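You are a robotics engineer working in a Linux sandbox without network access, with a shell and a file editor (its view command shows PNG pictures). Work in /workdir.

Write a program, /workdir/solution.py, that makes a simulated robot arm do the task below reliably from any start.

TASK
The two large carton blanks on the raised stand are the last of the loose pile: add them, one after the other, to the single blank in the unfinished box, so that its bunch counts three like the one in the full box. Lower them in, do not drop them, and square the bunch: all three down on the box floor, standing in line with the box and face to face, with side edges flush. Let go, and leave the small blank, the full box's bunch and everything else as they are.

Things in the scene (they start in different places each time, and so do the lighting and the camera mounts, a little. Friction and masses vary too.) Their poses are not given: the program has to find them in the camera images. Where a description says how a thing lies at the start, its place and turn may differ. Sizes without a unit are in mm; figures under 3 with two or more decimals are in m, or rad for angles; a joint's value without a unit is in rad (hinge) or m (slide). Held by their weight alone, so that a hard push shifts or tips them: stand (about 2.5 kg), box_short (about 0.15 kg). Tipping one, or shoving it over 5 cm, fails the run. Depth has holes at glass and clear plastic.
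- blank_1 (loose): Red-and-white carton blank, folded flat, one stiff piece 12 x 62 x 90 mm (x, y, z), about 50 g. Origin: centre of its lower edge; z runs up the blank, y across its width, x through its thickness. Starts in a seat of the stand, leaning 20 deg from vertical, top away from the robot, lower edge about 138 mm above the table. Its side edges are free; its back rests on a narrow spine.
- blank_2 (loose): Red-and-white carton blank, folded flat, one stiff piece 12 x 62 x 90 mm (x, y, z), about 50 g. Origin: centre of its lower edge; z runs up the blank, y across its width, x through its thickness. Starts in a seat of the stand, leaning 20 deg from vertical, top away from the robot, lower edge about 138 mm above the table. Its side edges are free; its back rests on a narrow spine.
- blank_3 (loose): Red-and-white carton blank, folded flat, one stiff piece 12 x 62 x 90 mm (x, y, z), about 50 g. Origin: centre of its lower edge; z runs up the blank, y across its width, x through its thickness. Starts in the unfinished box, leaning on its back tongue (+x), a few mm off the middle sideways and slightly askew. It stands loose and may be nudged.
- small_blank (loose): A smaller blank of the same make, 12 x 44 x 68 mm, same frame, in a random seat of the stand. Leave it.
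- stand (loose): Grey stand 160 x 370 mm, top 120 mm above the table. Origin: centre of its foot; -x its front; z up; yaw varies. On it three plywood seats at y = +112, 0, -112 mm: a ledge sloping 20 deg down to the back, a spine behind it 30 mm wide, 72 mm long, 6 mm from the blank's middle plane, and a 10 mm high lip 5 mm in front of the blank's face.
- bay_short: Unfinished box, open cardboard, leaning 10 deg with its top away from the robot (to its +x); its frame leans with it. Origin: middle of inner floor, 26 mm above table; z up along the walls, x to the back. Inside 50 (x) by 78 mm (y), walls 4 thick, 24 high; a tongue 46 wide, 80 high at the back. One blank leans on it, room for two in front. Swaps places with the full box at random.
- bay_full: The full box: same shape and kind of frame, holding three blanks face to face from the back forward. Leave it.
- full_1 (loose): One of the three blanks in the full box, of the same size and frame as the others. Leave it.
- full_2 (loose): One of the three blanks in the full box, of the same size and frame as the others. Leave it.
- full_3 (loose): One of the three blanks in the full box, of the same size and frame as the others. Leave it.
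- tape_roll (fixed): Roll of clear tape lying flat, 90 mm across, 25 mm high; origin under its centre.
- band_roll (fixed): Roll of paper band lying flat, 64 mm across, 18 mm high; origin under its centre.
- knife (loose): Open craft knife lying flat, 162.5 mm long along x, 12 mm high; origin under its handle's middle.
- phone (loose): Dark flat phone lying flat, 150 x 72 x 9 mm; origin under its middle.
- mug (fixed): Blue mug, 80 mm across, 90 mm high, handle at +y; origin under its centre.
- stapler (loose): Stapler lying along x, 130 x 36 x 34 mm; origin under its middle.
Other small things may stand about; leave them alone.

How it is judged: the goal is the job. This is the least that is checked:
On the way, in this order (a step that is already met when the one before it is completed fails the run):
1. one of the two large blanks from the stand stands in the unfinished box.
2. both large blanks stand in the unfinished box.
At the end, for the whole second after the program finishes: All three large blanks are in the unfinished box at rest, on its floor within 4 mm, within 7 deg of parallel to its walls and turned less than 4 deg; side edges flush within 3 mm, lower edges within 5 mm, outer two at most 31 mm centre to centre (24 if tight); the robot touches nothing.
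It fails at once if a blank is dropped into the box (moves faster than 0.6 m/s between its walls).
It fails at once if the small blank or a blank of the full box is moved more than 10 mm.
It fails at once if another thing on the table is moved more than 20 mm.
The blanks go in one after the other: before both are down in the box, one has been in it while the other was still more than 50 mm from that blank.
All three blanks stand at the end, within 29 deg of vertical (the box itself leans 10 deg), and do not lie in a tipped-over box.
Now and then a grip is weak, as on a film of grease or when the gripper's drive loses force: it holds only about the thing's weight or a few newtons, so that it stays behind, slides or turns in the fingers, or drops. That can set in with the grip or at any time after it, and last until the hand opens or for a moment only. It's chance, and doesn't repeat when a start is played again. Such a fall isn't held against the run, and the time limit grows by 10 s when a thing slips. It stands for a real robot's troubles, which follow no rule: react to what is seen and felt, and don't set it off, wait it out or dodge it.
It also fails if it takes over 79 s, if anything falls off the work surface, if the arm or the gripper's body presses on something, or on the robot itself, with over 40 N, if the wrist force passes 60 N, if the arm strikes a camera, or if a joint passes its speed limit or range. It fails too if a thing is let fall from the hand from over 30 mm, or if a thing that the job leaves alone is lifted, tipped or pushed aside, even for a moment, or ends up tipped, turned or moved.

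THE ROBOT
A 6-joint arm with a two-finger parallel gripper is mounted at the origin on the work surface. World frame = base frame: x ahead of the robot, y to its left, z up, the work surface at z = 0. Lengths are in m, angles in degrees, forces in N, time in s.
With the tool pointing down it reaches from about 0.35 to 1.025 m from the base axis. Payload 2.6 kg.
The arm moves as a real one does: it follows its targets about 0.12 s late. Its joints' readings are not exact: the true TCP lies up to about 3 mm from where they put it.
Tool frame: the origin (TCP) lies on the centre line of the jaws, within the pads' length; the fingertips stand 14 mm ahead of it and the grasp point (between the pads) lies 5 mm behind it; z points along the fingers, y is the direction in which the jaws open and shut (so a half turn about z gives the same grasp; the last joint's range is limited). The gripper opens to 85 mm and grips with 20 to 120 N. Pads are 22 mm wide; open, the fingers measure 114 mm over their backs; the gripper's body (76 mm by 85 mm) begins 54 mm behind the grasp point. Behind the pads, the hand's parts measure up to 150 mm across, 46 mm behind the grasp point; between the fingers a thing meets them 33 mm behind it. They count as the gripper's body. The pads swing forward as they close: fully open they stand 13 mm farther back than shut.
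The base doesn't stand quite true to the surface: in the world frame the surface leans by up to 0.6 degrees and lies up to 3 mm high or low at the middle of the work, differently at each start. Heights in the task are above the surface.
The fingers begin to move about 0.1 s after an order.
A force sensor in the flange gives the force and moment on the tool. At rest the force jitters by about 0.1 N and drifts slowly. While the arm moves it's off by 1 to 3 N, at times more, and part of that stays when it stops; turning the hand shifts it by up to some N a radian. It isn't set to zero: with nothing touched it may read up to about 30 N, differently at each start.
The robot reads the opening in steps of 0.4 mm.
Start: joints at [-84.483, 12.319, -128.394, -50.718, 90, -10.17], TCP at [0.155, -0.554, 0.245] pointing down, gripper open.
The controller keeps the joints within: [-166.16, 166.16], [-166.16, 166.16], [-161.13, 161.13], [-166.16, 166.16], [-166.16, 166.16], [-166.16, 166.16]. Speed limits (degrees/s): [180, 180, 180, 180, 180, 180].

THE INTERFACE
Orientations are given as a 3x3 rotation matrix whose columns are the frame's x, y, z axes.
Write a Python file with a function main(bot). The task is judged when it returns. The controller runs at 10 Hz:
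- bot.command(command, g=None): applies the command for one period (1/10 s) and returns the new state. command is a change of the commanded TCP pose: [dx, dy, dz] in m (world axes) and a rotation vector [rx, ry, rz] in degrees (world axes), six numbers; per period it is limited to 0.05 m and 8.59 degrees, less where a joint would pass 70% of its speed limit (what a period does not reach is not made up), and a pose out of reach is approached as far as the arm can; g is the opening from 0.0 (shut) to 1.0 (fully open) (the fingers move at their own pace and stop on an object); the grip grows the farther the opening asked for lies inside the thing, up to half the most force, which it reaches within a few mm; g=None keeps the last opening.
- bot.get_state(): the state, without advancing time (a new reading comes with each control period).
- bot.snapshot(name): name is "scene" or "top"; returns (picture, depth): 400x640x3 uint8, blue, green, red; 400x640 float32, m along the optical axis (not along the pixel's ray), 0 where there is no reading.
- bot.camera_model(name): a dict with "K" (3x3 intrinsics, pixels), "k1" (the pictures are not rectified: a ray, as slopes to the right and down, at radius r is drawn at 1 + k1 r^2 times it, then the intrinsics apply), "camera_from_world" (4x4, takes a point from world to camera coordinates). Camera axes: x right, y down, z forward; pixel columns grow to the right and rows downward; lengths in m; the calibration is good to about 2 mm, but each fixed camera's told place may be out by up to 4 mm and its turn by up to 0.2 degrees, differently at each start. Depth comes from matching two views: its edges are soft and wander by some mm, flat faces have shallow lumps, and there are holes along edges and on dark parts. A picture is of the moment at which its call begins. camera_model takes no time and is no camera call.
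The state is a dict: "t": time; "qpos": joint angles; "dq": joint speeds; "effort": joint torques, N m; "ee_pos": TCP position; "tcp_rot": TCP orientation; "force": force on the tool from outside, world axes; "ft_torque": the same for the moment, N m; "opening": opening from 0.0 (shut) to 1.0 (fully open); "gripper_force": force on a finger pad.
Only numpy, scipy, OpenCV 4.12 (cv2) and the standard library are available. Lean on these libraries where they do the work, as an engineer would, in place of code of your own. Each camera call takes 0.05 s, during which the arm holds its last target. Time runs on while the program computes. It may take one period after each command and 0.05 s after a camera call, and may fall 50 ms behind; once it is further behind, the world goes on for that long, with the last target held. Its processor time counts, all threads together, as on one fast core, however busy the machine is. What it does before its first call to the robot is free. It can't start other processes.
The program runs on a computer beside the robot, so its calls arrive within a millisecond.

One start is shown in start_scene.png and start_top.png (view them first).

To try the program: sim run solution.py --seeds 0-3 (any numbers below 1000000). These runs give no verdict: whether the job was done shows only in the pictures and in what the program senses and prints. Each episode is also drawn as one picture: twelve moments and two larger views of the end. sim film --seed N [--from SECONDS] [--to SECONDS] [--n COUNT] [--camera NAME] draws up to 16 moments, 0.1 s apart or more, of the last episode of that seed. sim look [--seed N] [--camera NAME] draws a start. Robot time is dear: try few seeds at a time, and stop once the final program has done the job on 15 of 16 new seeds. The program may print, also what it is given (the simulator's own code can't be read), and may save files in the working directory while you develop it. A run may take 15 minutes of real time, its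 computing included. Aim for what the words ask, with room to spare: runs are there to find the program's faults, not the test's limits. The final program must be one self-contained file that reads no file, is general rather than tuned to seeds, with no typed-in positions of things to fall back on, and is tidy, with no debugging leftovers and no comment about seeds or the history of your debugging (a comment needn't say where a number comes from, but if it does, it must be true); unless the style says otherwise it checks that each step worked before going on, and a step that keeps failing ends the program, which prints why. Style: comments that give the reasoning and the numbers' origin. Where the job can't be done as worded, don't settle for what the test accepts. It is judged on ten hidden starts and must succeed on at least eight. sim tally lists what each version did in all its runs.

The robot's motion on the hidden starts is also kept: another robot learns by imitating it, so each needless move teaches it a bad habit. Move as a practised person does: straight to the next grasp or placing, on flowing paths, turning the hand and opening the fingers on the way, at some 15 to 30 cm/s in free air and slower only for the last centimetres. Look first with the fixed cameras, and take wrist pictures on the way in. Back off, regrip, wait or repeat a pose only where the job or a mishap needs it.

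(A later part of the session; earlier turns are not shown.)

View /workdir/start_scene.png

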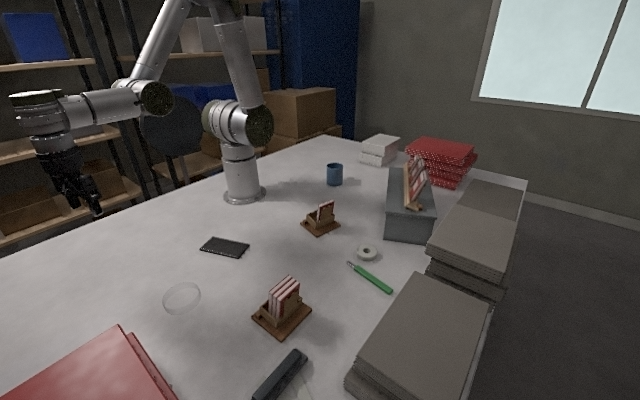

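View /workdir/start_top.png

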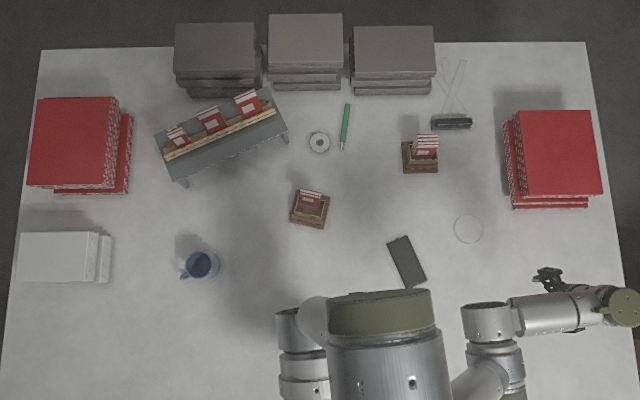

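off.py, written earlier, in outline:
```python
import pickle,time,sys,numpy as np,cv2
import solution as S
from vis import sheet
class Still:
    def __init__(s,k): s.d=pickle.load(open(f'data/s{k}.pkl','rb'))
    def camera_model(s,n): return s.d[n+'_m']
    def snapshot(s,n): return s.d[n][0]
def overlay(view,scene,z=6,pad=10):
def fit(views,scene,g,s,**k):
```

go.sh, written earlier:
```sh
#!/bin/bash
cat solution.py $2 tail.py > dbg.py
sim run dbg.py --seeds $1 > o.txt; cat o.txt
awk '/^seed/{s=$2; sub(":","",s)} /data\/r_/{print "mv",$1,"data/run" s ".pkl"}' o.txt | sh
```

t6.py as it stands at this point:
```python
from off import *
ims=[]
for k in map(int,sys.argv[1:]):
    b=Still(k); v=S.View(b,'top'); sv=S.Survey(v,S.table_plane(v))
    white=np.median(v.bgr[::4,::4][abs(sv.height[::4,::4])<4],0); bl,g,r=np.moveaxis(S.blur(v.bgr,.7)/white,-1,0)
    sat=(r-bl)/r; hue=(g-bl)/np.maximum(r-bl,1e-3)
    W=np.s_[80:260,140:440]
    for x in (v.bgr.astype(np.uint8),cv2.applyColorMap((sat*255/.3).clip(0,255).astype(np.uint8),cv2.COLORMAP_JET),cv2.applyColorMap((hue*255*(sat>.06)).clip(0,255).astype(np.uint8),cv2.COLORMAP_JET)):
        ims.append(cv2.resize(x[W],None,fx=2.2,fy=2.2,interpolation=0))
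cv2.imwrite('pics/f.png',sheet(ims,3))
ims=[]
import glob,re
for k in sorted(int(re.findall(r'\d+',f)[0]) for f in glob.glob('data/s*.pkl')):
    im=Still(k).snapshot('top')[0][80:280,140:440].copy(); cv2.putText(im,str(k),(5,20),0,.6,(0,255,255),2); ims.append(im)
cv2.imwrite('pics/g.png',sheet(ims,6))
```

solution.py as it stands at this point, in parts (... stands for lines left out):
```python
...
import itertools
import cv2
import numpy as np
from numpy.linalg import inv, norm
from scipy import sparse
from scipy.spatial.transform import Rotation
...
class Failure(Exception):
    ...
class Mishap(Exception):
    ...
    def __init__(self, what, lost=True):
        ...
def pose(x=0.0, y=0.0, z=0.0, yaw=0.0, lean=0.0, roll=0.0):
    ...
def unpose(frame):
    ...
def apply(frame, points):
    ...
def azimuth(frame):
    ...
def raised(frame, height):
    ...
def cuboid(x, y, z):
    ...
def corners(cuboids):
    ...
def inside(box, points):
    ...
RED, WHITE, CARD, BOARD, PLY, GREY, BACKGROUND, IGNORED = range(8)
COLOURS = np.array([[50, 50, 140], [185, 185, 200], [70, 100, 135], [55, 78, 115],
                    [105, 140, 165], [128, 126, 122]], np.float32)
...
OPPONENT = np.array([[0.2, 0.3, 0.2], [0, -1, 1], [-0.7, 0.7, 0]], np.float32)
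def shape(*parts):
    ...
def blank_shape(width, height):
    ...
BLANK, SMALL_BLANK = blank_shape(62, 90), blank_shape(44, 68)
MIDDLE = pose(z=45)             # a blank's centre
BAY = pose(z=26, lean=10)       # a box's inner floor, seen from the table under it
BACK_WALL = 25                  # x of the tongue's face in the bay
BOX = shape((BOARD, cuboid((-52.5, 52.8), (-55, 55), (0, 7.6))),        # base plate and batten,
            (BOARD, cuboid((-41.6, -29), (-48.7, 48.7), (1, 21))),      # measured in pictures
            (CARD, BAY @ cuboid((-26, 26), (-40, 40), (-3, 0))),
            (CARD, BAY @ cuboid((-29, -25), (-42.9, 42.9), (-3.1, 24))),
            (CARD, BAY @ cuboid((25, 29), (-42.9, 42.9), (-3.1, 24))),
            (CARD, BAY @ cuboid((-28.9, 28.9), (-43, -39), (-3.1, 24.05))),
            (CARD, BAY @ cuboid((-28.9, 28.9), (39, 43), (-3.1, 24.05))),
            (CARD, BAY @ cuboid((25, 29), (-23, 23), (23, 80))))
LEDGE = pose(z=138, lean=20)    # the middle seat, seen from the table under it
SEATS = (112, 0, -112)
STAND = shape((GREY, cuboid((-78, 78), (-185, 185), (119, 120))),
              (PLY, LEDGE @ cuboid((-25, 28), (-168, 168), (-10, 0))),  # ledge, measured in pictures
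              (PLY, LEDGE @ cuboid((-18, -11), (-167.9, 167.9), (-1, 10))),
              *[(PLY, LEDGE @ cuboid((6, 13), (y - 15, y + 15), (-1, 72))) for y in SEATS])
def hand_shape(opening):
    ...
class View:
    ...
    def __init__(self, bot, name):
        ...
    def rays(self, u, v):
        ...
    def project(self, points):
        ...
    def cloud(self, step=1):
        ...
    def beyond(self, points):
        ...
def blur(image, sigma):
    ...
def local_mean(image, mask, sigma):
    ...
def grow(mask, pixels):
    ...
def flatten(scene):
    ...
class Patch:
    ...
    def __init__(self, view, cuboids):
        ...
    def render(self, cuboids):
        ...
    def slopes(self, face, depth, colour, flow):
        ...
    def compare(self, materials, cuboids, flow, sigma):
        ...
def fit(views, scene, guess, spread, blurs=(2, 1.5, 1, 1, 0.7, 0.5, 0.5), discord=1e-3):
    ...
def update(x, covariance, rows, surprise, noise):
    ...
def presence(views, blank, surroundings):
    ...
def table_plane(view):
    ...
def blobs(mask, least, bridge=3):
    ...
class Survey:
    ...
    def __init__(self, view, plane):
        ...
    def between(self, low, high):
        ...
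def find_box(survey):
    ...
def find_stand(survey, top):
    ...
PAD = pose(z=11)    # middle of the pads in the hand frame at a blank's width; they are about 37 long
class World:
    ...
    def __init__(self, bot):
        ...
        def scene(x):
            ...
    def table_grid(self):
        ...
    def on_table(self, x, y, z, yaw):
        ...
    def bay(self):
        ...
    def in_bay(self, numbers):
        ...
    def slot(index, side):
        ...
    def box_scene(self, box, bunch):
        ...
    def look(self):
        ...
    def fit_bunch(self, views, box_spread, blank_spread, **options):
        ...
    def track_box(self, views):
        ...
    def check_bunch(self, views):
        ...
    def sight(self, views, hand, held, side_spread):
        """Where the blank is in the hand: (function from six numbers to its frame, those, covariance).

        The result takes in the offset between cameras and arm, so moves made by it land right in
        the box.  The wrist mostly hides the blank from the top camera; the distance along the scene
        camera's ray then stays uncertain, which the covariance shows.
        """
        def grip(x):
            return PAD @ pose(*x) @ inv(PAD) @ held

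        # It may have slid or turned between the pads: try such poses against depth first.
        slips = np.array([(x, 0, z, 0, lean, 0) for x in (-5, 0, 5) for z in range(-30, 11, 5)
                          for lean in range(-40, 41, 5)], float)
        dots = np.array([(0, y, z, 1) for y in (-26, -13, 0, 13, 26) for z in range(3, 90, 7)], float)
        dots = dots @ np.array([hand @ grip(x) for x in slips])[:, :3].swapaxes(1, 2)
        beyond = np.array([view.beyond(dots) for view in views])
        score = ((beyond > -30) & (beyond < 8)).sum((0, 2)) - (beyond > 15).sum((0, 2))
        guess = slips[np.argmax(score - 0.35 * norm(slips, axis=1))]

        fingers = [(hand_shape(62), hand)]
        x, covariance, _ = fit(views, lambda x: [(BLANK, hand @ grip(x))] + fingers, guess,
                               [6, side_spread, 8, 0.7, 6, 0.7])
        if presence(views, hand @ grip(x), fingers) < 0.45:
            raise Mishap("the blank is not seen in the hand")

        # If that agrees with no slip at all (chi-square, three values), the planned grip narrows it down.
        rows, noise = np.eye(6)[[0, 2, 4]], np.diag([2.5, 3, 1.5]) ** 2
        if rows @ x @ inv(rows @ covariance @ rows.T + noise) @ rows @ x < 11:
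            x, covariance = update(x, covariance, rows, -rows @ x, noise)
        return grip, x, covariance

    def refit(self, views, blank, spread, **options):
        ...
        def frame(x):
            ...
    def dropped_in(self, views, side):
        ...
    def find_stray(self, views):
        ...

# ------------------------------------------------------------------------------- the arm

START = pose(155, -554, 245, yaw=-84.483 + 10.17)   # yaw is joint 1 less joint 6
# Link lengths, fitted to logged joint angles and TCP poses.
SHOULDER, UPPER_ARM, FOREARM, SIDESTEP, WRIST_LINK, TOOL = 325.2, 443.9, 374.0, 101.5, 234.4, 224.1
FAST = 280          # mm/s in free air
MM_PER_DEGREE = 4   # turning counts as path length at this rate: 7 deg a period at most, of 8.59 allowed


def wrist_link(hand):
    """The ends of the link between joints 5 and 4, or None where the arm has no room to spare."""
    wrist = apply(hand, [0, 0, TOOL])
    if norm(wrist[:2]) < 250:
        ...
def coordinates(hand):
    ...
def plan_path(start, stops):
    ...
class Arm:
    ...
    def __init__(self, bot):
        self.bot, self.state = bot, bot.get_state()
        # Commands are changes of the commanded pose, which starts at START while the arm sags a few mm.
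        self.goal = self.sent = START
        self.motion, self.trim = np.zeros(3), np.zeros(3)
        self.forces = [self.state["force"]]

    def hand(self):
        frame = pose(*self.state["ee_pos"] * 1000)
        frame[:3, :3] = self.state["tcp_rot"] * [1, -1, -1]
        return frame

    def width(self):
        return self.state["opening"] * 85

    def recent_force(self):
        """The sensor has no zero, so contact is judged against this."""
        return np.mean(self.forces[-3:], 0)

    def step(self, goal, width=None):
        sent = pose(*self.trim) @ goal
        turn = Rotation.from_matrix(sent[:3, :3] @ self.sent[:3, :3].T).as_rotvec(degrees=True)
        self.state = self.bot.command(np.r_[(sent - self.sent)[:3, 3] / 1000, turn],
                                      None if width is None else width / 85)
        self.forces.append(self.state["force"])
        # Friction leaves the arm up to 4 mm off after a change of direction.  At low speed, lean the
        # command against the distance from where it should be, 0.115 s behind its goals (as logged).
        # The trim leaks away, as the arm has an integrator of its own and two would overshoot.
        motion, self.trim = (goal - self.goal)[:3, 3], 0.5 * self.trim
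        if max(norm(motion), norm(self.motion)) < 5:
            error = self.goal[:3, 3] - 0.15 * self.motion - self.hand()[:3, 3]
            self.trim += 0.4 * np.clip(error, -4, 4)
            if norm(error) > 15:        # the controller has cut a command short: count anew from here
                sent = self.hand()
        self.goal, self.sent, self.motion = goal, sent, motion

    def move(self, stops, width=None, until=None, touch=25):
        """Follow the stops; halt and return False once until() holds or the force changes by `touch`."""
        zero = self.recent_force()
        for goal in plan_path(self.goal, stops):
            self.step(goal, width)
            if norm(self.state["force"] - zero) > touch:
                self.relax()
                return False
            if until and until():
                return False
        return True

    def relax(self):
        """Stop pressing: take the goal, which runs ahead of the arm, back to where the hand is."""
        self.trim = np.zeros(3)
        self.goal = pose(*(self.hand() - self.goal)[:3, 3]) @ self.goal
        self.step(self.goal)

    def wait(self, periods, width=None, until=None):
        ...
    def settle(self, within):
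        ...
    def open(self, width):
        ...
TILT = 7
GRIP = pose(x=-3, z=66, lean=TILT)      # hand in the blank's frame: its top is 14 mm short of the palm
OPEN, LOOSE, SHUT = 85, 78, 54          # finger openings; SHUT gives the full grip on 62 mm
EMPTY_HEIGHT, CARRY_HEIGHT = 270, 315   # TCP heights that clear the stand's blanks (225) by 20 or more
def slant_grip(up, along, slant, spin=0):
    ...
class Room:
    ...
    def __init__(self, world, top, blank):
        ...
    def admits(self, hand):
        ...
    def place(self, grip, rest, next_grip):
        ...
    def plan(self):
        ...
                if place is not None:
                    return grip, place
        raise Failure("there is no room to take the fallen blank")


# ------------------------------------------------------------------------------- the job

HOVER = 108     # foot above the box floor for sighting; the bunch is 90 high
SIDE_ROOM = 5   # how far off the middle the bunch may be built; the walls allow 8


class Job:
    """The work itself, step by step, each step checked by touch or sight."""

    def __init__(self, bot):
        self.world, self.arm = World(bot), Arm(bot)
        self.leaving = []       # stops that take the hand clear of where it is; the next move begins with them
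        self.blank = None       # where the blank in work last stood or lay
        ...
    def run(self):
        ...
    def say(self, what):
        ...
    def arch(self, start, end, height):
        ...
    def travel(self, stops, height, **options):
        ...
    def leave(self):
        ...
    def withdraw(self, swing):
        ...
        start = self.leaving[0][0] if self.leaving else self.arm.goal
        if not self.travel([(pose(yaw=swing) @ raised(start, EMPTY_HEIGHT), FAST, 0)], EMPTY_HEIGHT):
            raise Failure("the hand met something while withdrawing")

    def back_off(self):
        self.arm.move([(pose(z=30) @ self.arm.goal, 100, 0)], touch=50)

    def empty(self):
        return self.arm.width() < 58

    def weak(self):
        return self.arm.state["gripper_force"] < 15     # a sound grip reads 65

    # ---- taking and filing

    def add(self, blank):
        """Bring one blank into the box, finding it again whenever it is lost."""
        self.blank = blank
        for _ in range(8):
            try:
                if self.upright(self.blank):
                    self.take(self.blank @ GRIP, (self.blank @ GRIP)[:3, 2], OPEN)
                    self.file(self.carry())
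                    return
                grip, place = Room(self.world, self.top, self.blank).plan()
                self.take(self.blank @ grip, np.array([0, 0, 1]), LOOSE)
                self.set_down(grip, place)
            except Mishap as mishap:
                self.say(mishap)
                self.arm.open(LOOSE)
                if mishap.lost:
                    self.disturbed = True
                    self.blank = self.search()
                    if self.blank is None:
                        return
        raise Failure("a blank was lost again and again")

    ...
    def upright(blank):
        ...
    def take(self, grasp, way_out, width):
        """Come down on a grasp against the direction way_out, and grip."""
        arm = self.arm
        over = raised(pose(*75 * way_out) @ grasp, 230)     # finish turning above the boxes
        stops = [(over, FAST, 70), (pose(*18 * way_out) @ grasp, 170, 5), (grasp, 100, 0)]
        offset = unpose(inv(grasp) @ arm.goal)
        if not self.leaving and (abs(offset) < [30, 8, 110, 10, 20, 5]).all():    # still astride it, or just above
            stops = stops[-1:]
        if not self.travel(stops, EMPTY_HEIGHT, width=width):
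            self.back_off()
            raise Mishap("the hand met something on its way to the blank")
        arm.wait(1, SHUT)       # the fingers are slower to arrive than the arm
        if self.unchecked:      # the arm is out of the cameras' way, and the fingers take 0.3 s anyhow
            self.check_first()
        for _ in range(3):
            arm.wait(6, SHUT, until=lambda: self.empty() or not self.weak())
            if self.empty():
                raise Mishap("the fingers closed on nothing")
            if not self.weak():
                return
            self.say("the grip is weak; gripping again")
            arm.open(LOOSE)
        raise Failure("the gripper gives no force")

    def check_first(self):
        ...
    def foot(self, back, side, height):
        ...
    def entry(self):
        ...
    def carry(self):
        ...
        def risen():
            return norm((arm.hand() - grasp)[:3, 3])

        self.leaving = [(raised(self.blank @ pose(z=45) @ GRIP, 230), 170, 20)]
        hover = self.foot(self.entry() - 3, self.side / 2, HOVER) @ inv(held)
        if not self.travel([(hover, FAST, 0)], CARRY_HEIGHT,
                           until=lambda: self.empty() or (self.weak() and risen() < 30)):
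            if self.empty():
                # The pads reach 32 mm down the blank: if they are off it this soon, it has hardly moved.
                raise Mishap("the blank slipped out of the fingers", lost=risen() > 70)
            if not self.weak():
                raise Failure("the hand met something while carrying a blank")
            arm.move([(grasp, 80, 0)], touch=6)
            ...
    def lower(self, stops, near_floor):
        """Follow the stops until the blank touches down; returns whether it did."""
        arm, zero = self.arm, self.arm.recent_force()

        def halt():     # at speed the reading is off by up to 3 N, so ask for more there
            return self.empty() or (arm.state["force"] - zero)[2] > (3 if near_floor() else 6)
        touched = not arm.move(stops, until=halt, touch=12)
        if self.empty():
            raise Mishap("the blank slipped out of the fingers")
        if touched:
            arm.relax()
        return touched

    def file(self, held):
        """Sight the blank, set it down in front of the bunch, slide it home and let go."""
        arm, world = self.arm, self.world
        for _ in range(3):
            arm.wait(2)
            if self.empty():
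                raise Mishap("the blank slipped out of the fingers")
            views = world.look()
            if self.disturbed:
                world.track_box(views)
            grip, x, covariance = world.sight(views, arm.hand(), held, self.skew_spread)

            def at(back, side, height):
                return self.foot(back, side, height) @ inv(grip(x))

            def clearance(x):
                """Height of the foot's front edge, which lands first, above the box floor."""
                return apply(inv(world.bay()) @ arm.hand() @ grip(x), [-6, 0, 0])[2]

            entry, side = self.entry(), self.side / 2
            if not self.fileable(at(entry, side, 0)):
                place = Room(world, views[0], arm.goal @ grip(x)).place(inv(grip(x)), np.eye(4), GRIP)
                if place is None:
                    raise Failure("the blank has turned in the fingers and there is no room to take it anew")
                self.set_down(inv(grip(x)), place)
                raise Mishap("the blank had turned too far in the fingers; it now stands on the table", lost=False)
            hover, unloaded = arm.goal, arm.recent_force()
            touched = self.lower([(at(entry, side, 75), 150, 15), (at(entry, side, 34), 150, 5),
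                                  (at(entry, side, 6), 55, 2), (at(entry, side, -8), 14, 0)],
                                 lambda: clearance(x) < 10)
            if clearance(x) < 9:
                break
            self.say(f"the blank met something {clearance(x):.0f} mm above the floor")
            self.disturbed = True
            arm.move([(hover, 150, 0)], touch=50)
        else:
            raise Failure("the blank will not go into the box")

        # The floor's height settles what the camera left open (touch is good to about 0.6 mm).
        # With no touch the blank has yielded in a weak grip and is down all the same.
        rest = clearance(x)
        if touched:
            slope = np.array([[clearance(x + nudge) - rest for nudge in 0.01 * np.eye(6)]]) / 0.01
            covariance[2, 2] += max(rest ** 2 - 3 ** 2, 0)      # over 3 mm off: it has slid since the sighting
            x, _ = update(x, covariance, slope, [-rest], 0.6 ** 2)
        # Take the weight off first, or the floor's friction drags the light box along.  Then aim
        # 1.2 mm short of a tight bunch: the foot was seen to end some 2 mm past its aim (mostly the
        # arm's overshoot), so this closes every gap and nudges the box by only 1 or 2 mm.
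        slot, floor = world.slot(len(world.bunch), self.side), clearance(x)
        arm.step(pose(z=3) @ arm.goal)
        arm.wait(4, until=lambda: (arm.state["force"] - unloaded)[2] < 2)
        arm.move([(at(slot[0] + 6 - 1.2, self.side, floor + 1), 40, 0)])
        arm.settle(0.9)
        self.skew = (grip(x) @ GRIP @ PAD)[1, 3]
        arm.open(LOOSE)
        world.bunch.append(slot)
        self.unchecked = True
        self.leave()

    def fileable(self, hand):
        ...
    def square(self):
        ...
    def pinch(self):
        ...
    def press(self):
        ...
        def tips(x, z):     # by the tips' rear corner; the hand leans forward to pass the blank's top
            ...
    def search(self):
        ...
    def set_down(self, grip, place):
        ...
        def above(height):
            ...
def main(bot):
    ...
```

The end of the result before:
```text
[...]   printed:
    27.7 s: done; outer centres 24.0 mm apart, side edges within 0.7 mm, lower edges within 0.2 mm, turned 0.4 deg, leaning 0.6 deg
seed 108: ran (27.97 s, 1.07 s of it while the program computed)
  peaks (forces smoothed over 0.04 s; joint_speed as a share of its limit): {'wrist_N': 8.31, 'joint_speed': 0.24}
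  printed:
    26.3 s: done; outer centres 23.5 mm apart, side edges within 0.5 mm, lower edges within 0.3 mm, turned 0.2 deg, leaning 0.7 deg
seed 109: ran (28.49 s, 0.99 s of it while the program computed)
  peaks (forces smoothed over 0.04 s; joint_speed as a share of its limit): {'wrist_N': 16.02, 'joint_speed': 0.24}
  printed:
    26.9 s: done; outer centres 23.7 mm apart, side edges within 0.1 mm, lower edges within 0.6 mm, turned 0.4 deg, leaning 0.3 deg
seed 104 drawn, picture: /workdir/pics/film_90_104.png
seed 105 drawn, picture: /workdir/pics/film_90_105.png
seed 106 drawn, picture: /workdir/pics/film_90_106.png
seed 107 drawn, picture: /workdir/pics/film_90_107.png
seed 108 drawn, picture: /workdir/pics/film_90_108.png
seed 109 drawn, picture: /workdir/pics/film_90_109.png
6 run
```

```bash
cd /workdir && sim film --seed 105 --from 5 --to 10.3 --n 16
```

View /workdir/pics/film_90_105.png

```text
picture: /workdir/pics/part_3_105.png
```

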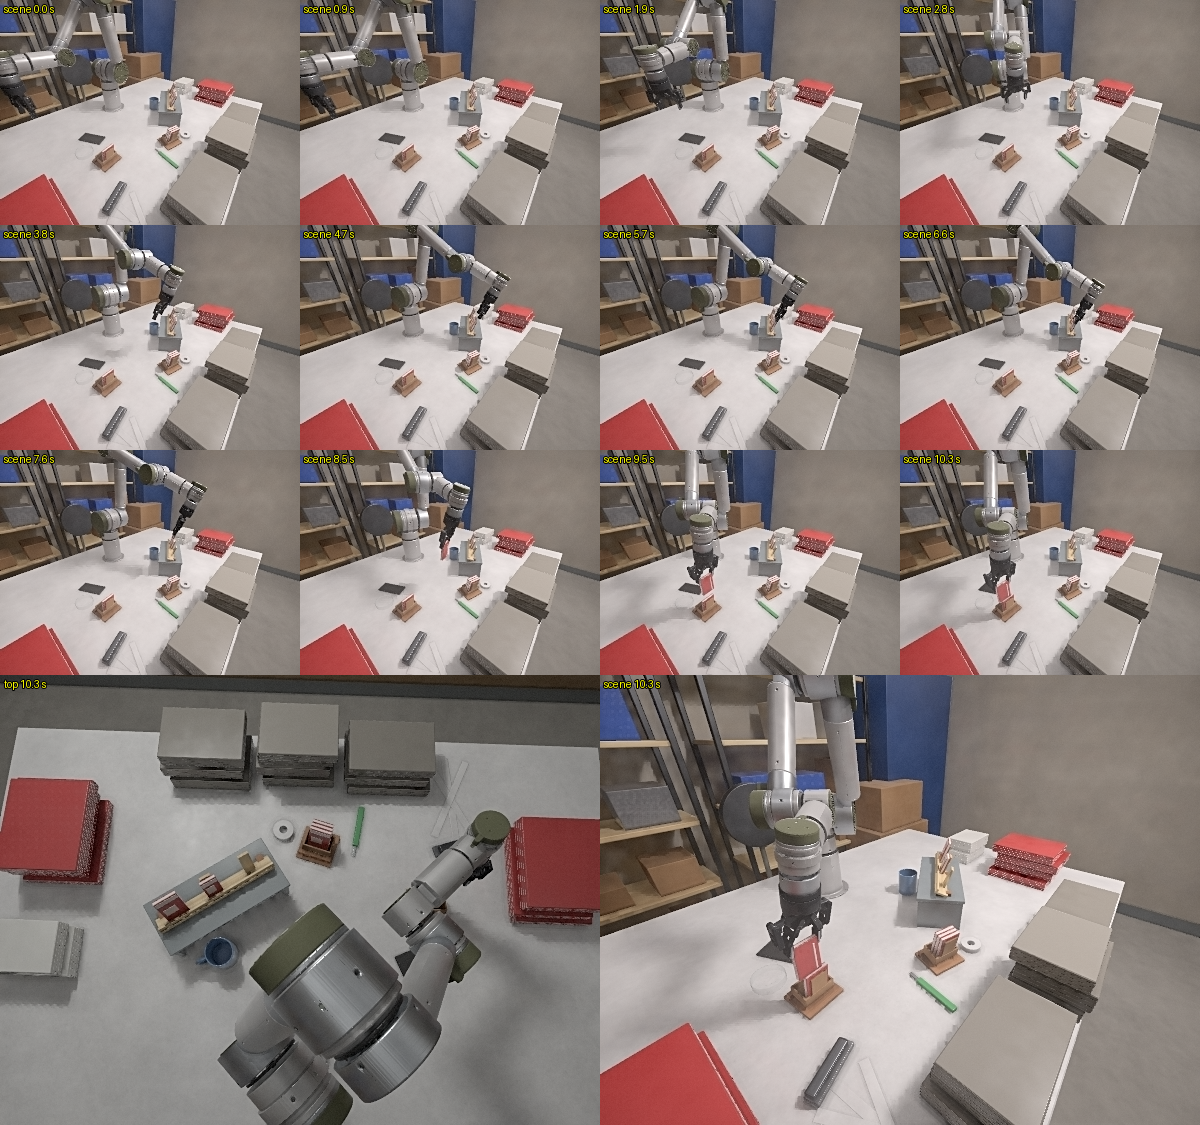

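View /workdir/pics/part_3_105.png

```bash
cd /workdir && python -c "
import cv2
im=cv2.imread('pics/film_90_105.png'); cv2.imwrite('pics/f.png',cv2.resize(im[860:1030,740:900],None,fx=6,fy=6,interpolation=cv2.INTER_CUBIC))"; sim film --seed 105 --from 5.4 --to 7.2 --n 4
```

View /workdir/pics/f.png

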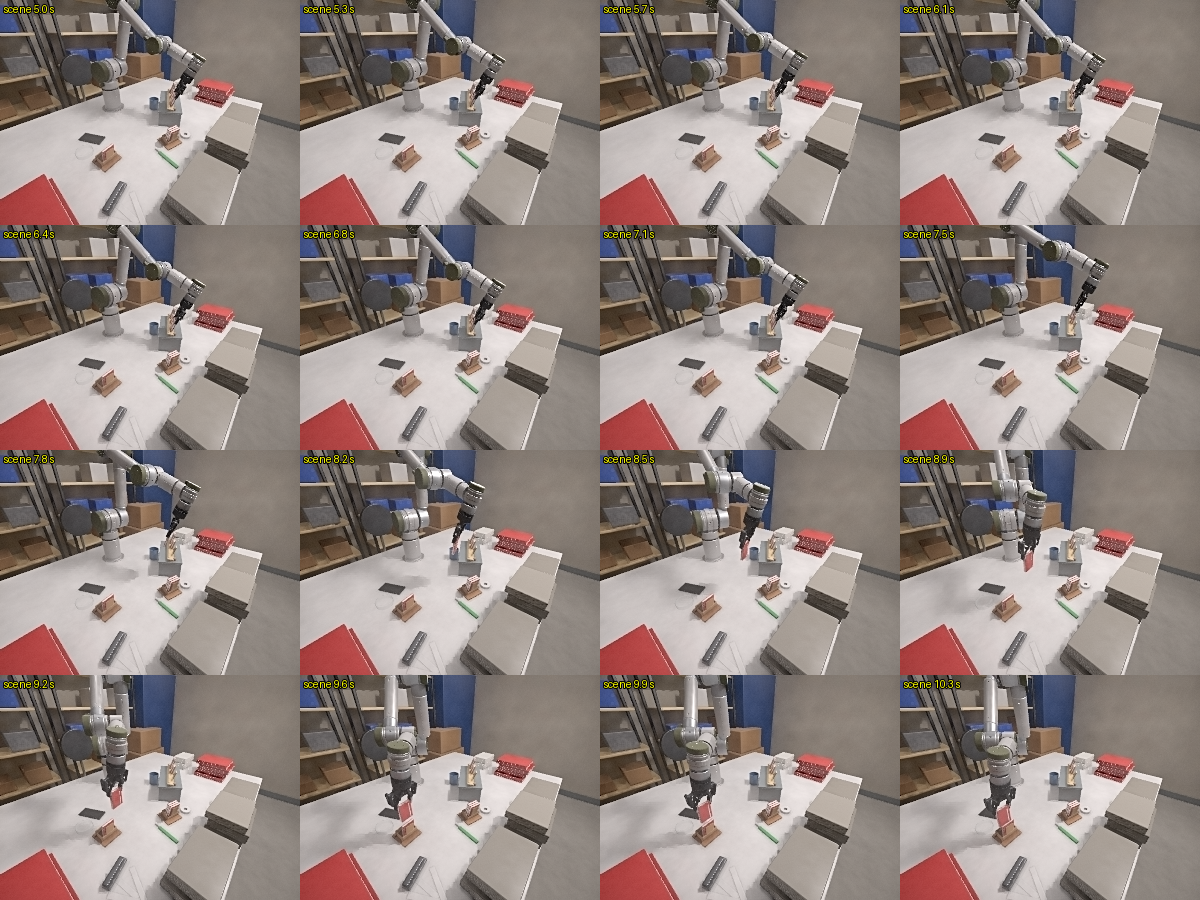

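```text
picture: /workdir/pics/part_4_105.png
```

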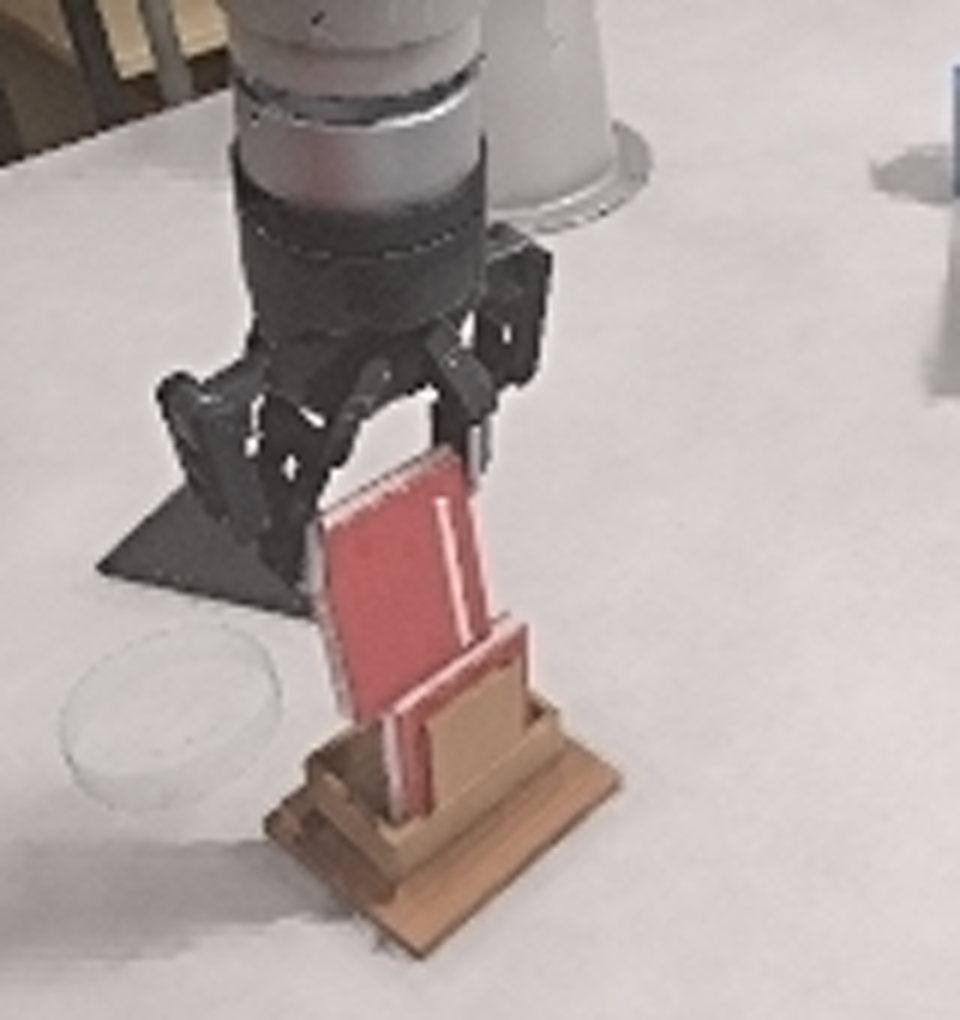

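```bash
cd /workdir && sim film --seed 105 --from 8.7 --to 10.3 --n 16; sim film --seed 105 --from 5.7 --to 8.7 --n 16; ls -la pics/part_*105*; python -c "
import cv2,numpy as np,glob
print([cv2.imread(f).shape for f in sorted(glob.glob('pics/part_*105.png'))])
def crop(f,x0,x1,y0,y1,z):
    im=cv2.imread(f); t=[im[r*225+y0:r*225+y1,c*300+x0:c*300+x1] for r in range(4) for c in range(4)]
    t=[cv2.resize(a,None,fx=z,fy=z,interpolation=cv2.INTER_CUBIC) for a in t]
    return np.vstack([np.hstack(t[:8]),np.hstack(t[8:])])
cv2.imwrite('pics/f.png',np.vstack([crop('pics/part_6_105.png',140,210,55,125,3.5),crop('pics/part_5_105.png',80,150,90,175,3.5)]))"
```

View /workdir/pics/f.png

```text
picture: /workdir/pics/part_5_105.png
picture: /workdir/pics/part_6_105.png
-rw-r--r-- 1 agent agent 1248611 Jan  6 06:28 pics/part_3_105.png
-rw-r--r-- 1 agent agent 1133249 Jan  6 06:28 pics/part_4_105.png
-rw-r--r-- 1 agent agent 1207297 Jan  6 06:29 pics/part_5_105.png
-rw-r--r-- 1 agent agent 1251841 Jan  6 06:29 pics/part_6_105.png
[(900, 1200, 3), (900, 1200, 3), (900, 1200, 3), (900, 1200, 3)]
```

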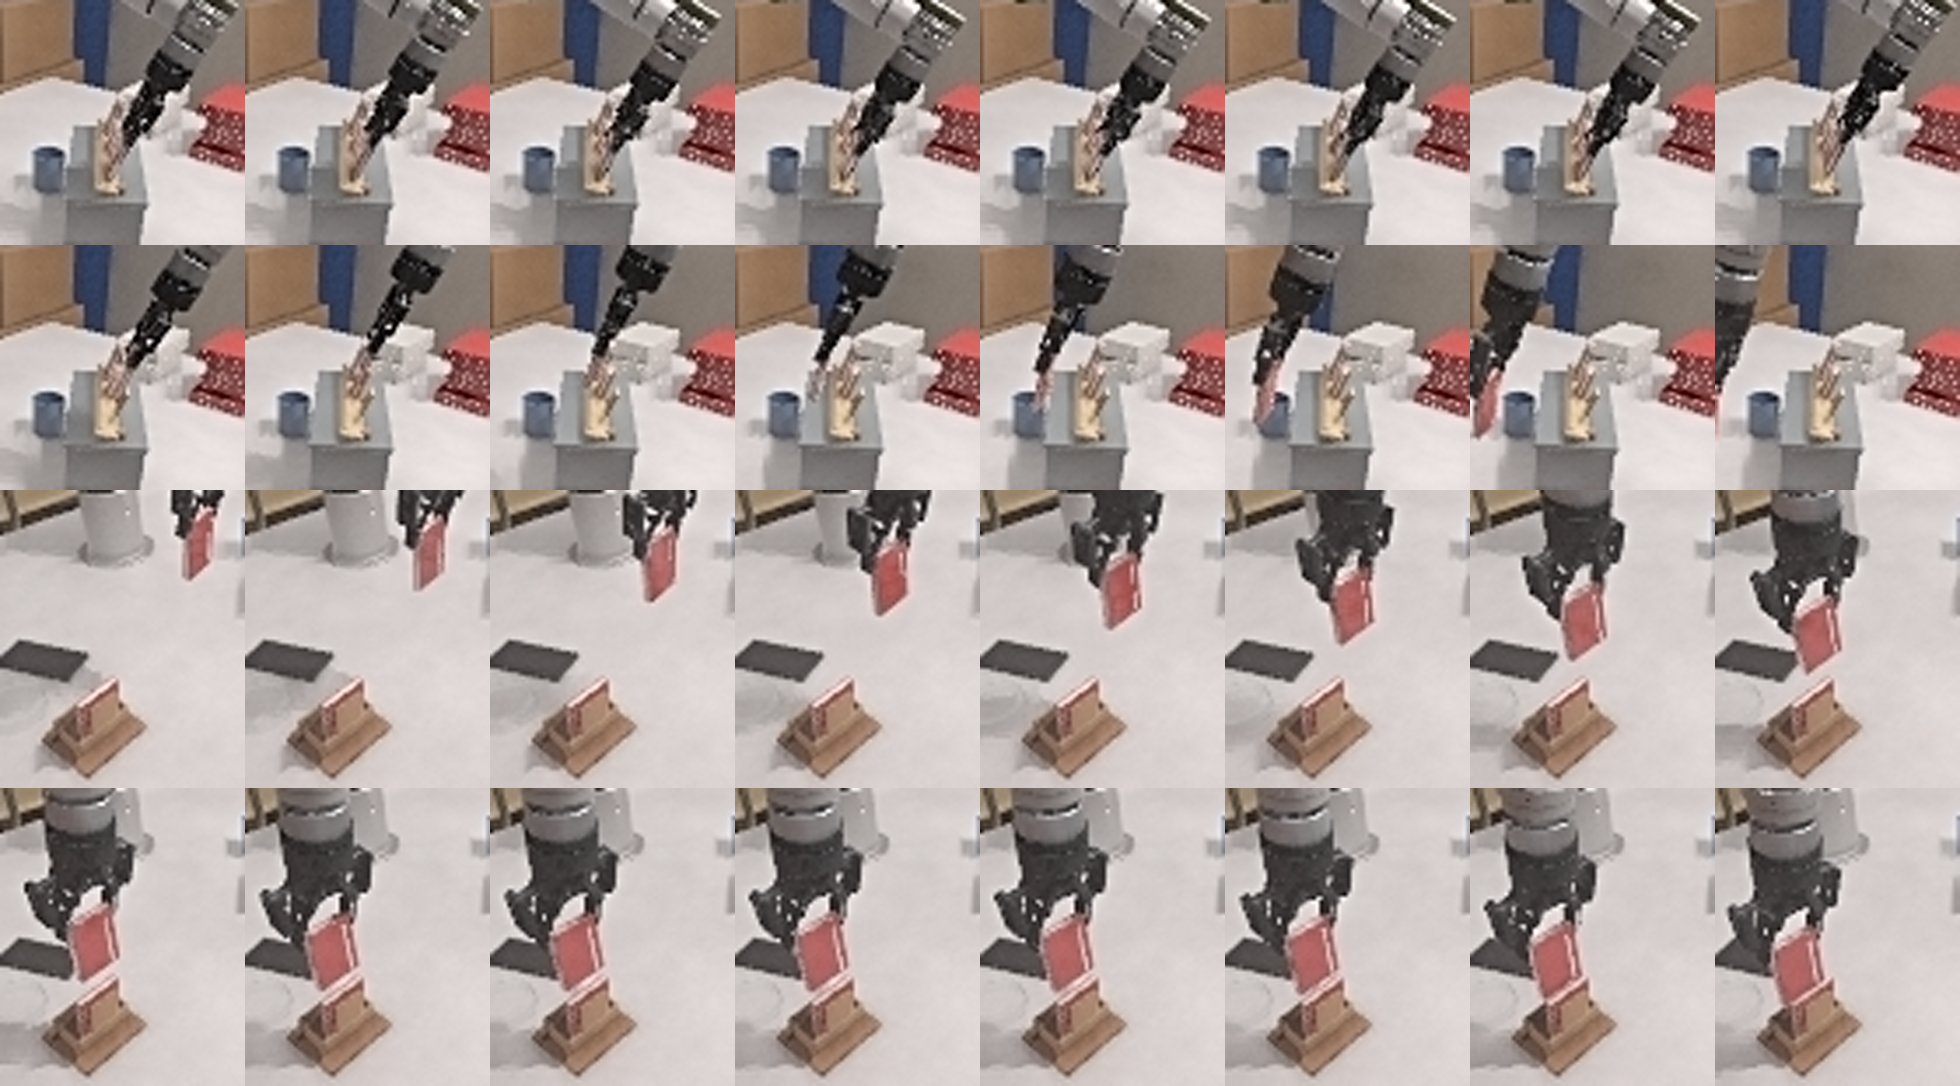

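```bash
cd /workdir && export OMP_NUM_THREADS=1 OPENBLAS_NUM_THREADS=1 && cp solution.py v_final1.py && python - <<'E'
s=open('solution.py').read()
def rep(a,b):
    global s
    assert s.count(a)==1,a
    s=s.replace(a,b)
rep('''        """Where the blank is in the hand: (function from six numbers to its frame, those, covariance).

        The result takes in''','''        """Where the blank is in the hand: (function from six numbers to its frame, those, their
        covariance, whether it has slipped).

        The result takes in''')
rep('''        if rows @ x @ inv(rows @ covariance @ rows.T + noise) @ rows @ x < 11:
            x, covariance = update(x, covariance, rows, -rows @ x, noise)
        return grip, x, covariance
''','''        slipped = rows @ x @ inv(rows @ covariance @ rows.T + noise) @ rows @ x > 11
        if not slipped:
            x, covariance = update(x, covariance, rows, -rows @ x, noise)
        return grip, x, covariance, slipped
''')
rep('''MM_PER_DEGREE = 4 ''','''# The arm presses at about 4 N/mm and runs on for 0.2 s after a contact, so a collision costs about
# 1 N for each mm/s.  At this speed it stays near half of the 60 N allowed.
GENTLE = 30
MM_PER_DEGREE = 4 ''')
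rep('''        self.forces = [self.state["force"]]

''','''        self.forces = [self.state["force"]]
        self.faltered = False   # the grip has been weak, so the blank may not be where it is thought

''')
rep('''    def recent_force(self):''','''    def empty(self):
        return self.width() < 58

    def weak(self):
        return self.state["gripper_force"] < 40     # a sound grip reads 65

    def recent_force(self):''')
rep('''    def empty(self):
        return self.arm.width() < 58

    def weak(self):
        return self.arm.state["gripper_force"] < 15     # a sound grip reads 65

''','')
rep('''        self.forces.append(self.state["force"])
''','''        self.forces.append(self.state["force"])
        self.faltered |= self.weak()
''')
old=s[s.index("    def move(self, stops"):s.index("    def relax(self)")]
rep(old,'''    def move(self, stops, width=None, until=None, touch=25, wary=False):
        """Follow the stops; halt and return False once until() holds or the force changes by `touch`.

        A wary move slows to GENTLE from the moment that the grip has faltered.
        """
        zero = self.recent_force()
        for target in plan_path(self.goal, stops):
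            speed = norm((target - self.goal)[:3, 3]) / 0.1
            periods = 1 + int(speed / GENTLE) if wary and self.faltered else 1
            for numbers in np.linspace(coordinates(self.goal), coordinates(target), periods + 1)[1:]:
                self.step(pose(*numbers), width)
                if norm(self.state["force"] - zero) > touch:
                    self.relax()
                    return False
                if until and until():
                    return False
        return True

''')
head,job=s.split("class Job:")
job=job.replace("self.empty","arm.empty").replace("self.weak","arm.weak")
s=head+"class Job:"+job
rep('''            if not arm.weak():
                return
''','''            if not arm.weak():
                arm.faltered = False
                return
''')
rep("arm.move([(grasp, 80, 0)], touch=6)","arm.move([(grasp, 80, 0)], touch=6, wary=True)")
rep("arm.move(stops, until=halt, touch=12)","arm.move(stops, until=halt, touch=12, wary=True)")
rep('''            grip, x, covariance = world.sight(views, arm.hand(), held, self.skew_spread)
''','''            grip, x, covariance, slipped = world.sight(views, arm.hand(), held, self.skew_spread)
            arm.faltered |= slipped
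''')
rep('''            touched = self.lower([(at(entry, side, 75), 150, 15), (at(entry, side, 34), 150, 5),
''','''            # Line the foot up while it is still above the bunch: a slip may have swung it over that.
            touched = self.lower([(at(entry - 2, side, 100), 150, 6), (at(entry, side, 34), 150, 5),
''')
rep('''            self.disturbed = True
            arm.move([(hover, 150, 0)], touch=50)
''','''            self.disturbed = arm.faltered = True
            arm.move([(hover, 150, 0)], touch=50)
''')
rep("HOVER = 108     # foot above the box floor for sighting; the bunch is 90 high","HOVER = 124     # foot above the box floor for sighting: the bunch is 90 high, and a blank can slide 30")
open('solution.py','w').write(s)
E
cat tfoot.py; cat gr.py; python gr.py 9 28 27 45 7 1 3; grep -n "arm\.\(empty\|weak\)" solution.py
```

```text
from rep import *
import io,contextlib
k=sys.argv[1]
o=S.Job.lower; st={}
def lower(s,stops,nf):
    r=o(s,stops,nf); st['on']=14; st['job']=s; st['nf']=sys._getframe(1); return r
S.Job.lower=lower
os_=S.Arm.step
def step(s,g,w=None):
    os_(s,g,w)
    if st.get('on',0)>0:
        st['on']-=1; L=st['nf'].f_locals; G=L['grip'](L['x']); W=np.linalg.inv(st['job'].world.bay())
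        print('%.1f'%s.state['t'],'foot',S.apply(W@s.hand()@G,[6,0,0]),'goal',S.apply(W@g@G,[6,0,0]),'lean',S.unpose(W@s.hand()@G)[4].round(1),s.state['force']-L['unloaded'],round(s.width()))
S.Arm.step=step; S.DBG=lambda *a:0
S.main(Replay(k))
import pickle,sys,numpy as np
for k in sys.argv[1:]:
    log=pickle.load(open(f'data/run{k}.pkl','rb')); last=None; out=[]; g=None
    for e in log:
        if e[0]=='c':
            s=e[3]; g=e[2] if e[2] is not None else g; cur=(s['opening']*85,s['gripper_force'])
            if last is None or abs(cur[0]-last[0])>.5 or abs(cur[1]-last[1])>4:
                if cur[0]<66: out.append('%.1f:[%.0f] %.1f/%.0f'%(s['t'],g*85,*cur))
                last=cur
    print(k,'  '.join(out))
9 5.7:[54] 60.4/65  7.4:[54] 61.5/5  7.5:[54] 60.1/68  14.9:[54] 60.4/66  22.3:[62] 65.0/0  22.4:[59] 62.2/0  22.5:[59] 61.1/66
28 5.3:[54] 60.8/65  15.7:[54] 60.8/66  16.9:[54] 61.5/15  17.0:[54] 61.8/3  17.1:[54] 60.4/68  23.9:[62] 65.0/0  24.0:[59] 62.2/0  24.1:[59] 61.1/66  27.3:[0] 65.4/0  27.4:[0] 50.8/0  27.5:[0] 35.5/0  27.6:[0] 19.9/0  27.7:[0] 5.0/0  27.8:[0] 0.0/0  31.1:[82] 13.1/0  31.2:[82] 28.1/0  31.3:[82] 43.0/0  31.4:[82] 57.9/0  32.8:[62] 65.0/0  32.9:[59] 62.2/0  33.0:[59] 61.1/65
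27 5.5:[54] 60.8/65  9.5:[54] 59.3/64  14.6:[54] 60.8/66  17.3:[54] 61.1/34  17.4:[54] 61.5/16  22.0:[62] 65.0/0  22.1:[59] 62.2/0  22.2:[59] 61.1/65
45 4.7:[54] 60.4/66  15.0:[54] 60.4/66  17.5:[54] 61.5/22  17.6:[54] 61.5/5  17.7:[54] 60.4/68  22.5:[62] 65.0/0  22.6:[59] 62.2/0  22.7:[59] 60.8/66
7 4.9:[54] 60.8/65  7.1:[54] 61.5/6  7.2:[54] 60.4/69  13.4:[54] 60.8/65  24.1:[62] 65.0/0  24.2:[59] 62.2/0  24.4:[59] 61.1/65
1 4.8:[54] 60.8/65  5.2:[54] 61.5/9  5.2:[54] 61.8/1  11.3:[54] 60.8/65  19.5:[54] 60.8/66  26.6:[62] 65.0/0  26.7:[59] 62.2/1  26.8:[59] 61.1/66
3 4.4:[54] 60.8/65  11.9:[54] 60.8/66  12.1:[54] 61.5/20  12.2:[54] 61.5/14  14.1:[54] 60.8/65  20.8:[62] 65.0/0  20.9:[59] 62.2/0  21.0:[59] 61.1/66
975:            arm.wait(6, SHUT, until=lambda: arm.empty() or not arm.weak())
976:            if arm.empty():
978:            if not arm.weak():
1015:                           until=lambda: arm.empty() or (arm.weak() and risen() < 30)):
1016:            if arm.empty():
1019:            if not arm.weak():
1030:            return arm.empty() or (arm.state["force"] - zero)[2] > (3 if near_floor() else 6)
1032:        if arm.empty():
1043:            if arm.empty():
1146:        arm.wait(4, until=lambda: not arm.weak())
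1193:                         (above(20), FAST, 0)], until=arm.empty):
```

```bash
cd /workdir && export OMP_NUM_THREADS=1 OPENBLAS_NUM_THREADS=1 && cat > d5.py <<'E'
np.set_printoptions(precision=1,suppress=True,linewidth=200)
# grip wrongly (as if slid and swung) while the program believes the planned grip
_G=GRIP; _take=Job.take; _carry=Job.carry; _travel=Job.travel; _sight=World.sight; N=[0]
OFF=[PAD@pose(z=18,lean=16)@inv(PAD), PAD@pose(z=10,lean=-12)@inv(PAD)]
def take(self,grasp,way,width):
    self.off=OFF[min(N[0],1)] if width==OPEN and N[0]<2 else np.eye(4); N[0]+=1
    _take(self,grasp@self.off,way,width); self.fix=True
def travel(self,stops,h,**k):
    if getattr(self,'fix',False) and self.leaving:
        self.fix=False; f,a,b=self.leaving[0]; self.leaving=[(f@self.off,a,b)]
    return _travel(self,stops,h,**k)
def sight(self,*a):
    r=_sight(self,*a); print('sight',r[1],np.sqrt(np.diag(r[2])),r[3]); return r
Job.take=take; Job.travel=travel; World.sight=sight
E
cat > d6.py <<'E'
np.set_printoptions(precision=1,suppress=True,linewidth=200)
_low=Job.lower; N=[0]
def lower(self,stops,nf):
    N[0]+=1
    if N[0]==1:
        self.arm.faltered=True; d=pose(*self.world.bay()[:3,0]*14); stops=[(d@f,a,b) for f,a,b in stops]
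    return _low(self,stops,nf)
Job.lower=lower
E
./go.sh 105,30,31 d5.py; ./go.sh 32,34 d6.py
```

```text
seed 105: ran (34.21 s, 1.11 s of it while the program computed)
  peaks (forces smoothed over 0.04 s; joint_speed as a share of its limit): {'wrist_N': 14.58, 'joint_speed': 0.26}
  printed:
    sight [  5.4   2.7 -19.4   0.3 -16.2  -0.2] [2.  1.4 2.5 0.5 0.7 0.4] True
    sight [ -3.9  -0.4 -14.6   0.1  11.9  -0.3] [1.4 0.9 1.6 0.5 0.4 0.4] True
    32.5 s: done; outer centres 24.0 mm apart, side edges within 0.6 mm, lower edges within 0.1 mm, turned 0.6 deg, leaning 0.7 deg
    data/r_1799217109639537029.pkl
seed 30: ran (32.47 s, 0.97 s of it while the program computed)
  peaks (forces smoothed over 0.04 s; joint_speed as a share of its limit): {'wrist_N': 13.95, 'joint_speed': 0.35}
  printed:
    sight [  2.2   2.2 -19.6   0.4 -15.1   0.4] [2.  2.2 2.2 0.5 0.8 0.5] True
    sight [-4.9 -0.1 -9.8  0.5 11.  -0.4] [1.  0.8 1.1 0.5 0.6 0.6] True
    30.9 s: done; outer centres 24.1 mm apart, side edges within 0.1 mm, lower edges within 0.3 mm, turned 0.1 deg, leaning 0.2 deg
    data/r_1799217111429940079.pkl
seed 31: ran (31.79 s, 0.99 s of it while the program computed)
  peaks (forces smoothed over 0.04 s; joint_speed as a share of its limit): {'wrist_N': 11.63, 'joint_speed': 0.34}
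  printed:
    sight [  6.4   1.6 -20.6  -0.1 -15.7   0.4] [1.6 2.  2.3 0.5 0.5 0.4] True
    sight [ -0.9  -0.1 -12.9  -0.   12.7   0.2] [1.  1.  1.4 0.4 0.4 0.6] True
    30.1 s: done; outer centres 23.6 mm apart, side edges within 0.6 mm, lower edges within 0.5 mm, turned 0.3 deg, leaning 0.5 deg
    data/r_1799217108088351799.pkl
seed 30 drawn, picture: /workdir/pics/film_93_30.png
seed 31 drawn, picture: /workdir/pics/film_93_31.png
seed 105 drawn, picture: /workdir/pics/film_93_105.png
3 run
seed 32: ran (31.74 s, 1.04 s of it while the program computed)
  peaks (forces smoothed over 0.04 s; joint_speed as a share of its limit): {'wrist_N': 17.46, 'joint_speed': 0.28}
  printed:
    9.6 s: the blank met something 92 mm above the floor
    30.1 s: done; outer centres 24.5 mm apart, side edges within 0.7 mm, lower edges within 0.3 mm, turned 0.7 deg, leaning 0.6 deg
    data/r_1799217141253605681.pkl
seed 34: ran (35.93 s, 1.33 s of it while the program computed)
  peaks (forces smoothed over 0.04 s; joint_speed as a share of its limit): {'wrist_N': 14.25, 'joint_speed': 0.21}
  printed:
    11.2 s: the blank met something 90 mm above the floor
    34.2 s: done; outer centres 24.3 mm apart, side edges within 0.2 mm, lower edges within 0.3 mm, turned 0.2 deg, leaning 0.2 deg
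    data/r_1799217140869961567.pkl
seed 32 drawn, picture: /workdir/pics/film_95_32.png
seed 34 drawn, picture: /workdir/pics/film_95_34.png
2 run
```

```bash
cd /workdir && export OMP_NUM_THREADS=1 OPENBLAS_NUM_THREADS=1 && python - <<'E'
s=open('solution.py').read()
a=s[s.index("# The arm presses at about 4 N/mm"):s.index("MM_PER_DEGREE = 4 ")]
s=s.replace(a,'''# The arm is stiff and runs on for some 0.2 s after a contact.  A collision measured 17 N at
# 27 mm/s, so this speed keeps one to about half of the 60 N allowed.
GENTLE = 45
''')
open('solution.py','w').write(s)
E
cat > tclear.py <<'E'
from off import *
import glob,re
from multiprocessing import Pool
inv=np.linalg.inv
def dist(box,pts):
    half=np.linalg.norm(box[:3,:3],axis=0); q=(abs(S.apply(inv(box),pts))-1)*half
    return (np.linalg.norm(np.maximum(q,0),axis=-1)+np.minimum(q.max(-1),0)).min()
BP=np.array([(x,y,z) for x in(-6,6) for y in range(-31,32,31) for z in range(0,91,10)],float)
def grid(c): return S.apply(c,np.array(list(np.ndindex(3,5,5)))/[1,2,2]-1)
def job(k):
    b=Still(k); b.get_state=lambda:b.d['state']; j=S.Job(b); w=j.world; sc=FITS[-1]['scene']; paths=[]
    def move(stops,**o):
        p=S.plan_path(j.arm.goal,stops); q=np.array([S.coordinates(f) for f in [j.arm.goal]+p]); t=np.arange(0,len(p),.25)
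        paths.append([S.pose(*r) for r in np.array([np.interp(t,range(len(q)),c) for c in q.T]).T]); j.arm.goal=p[-1]; return True
    j.arm.move=move; j.arm.wait=lambda *a,**o:0; j.arm.empty=j.arm.weak=lambda:False
    small=[f@s[1][0] for s,f in sc if s is S.SMALL_BLANK][0]; out=[]
    order=sorted(w.seated,key=lambda s:np.linalg.norm((s-w.bay())[:3,3]))
    for n,bl in enumerate(order):
        j.blank=bl; j.take(bl@S.GRIP,(bl@S.GRIP)[:3,2],85)
        hand=np.concatenate([grid(c) for c in S.hand_shape(85)[1][:3]])
        things=[small]+([order[1]@S.BLANK[1][0]] if n==0 else [])
        out.append(min(dist(c,S.apply(f,hand)) for f in paths[-1] for c in things))
        j.carry(); seat=np.argmin([abs((inv(w.stand)@bl)[1,3]-y) for y in S.SEATS])
        things+=[w.stand@S.STAND[1][3+i] for i in range(3) if i!=seat]+[w.in_bay(x)@S.BLANK[1][0] for x in w.bunch]
        for slide,lean in((3,0),(28,0),(28,-20)):
            g=S.PAD@S.pose(z=-slide,lean=lean)@inv(S.PAD)@inv(S.GRIP)
            out.append(min(dist(c,S.apply(f@g,BP)) for f in paths[-1] for c in things))
        j.arm.goal=j.foot(13-12*n,0,0)@S.GRIP; w.bunch.append(w.slot(n+1,0)); j.leave()
    return out
ks=sorted(int(re.findall(r'\d+',f)[0]) for f in glob.glob('data/s*.pkl'))
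R=np.array(Pool(4).map(job,ks)); print(np.sort(R,0)[[0,1,3,8,20]])
E
python tclear.py
```

```text
[[16.3 33.8 11.2 12.6 25.3 33.8 11.1 10.8]
 [16.4 33.8 11.3 12.7 26.3 33.8 11.2 11.4]
 [18.8 33.9 11.4 12.7 29.2 33.8 11.2 12.6]
 [19.5 33.9 11.5 12.8 30.3 33.8 11.3 12.7]
 [21.6 34.1 11.6 12.9 34.9 33.9 11.5 12.8]]
```

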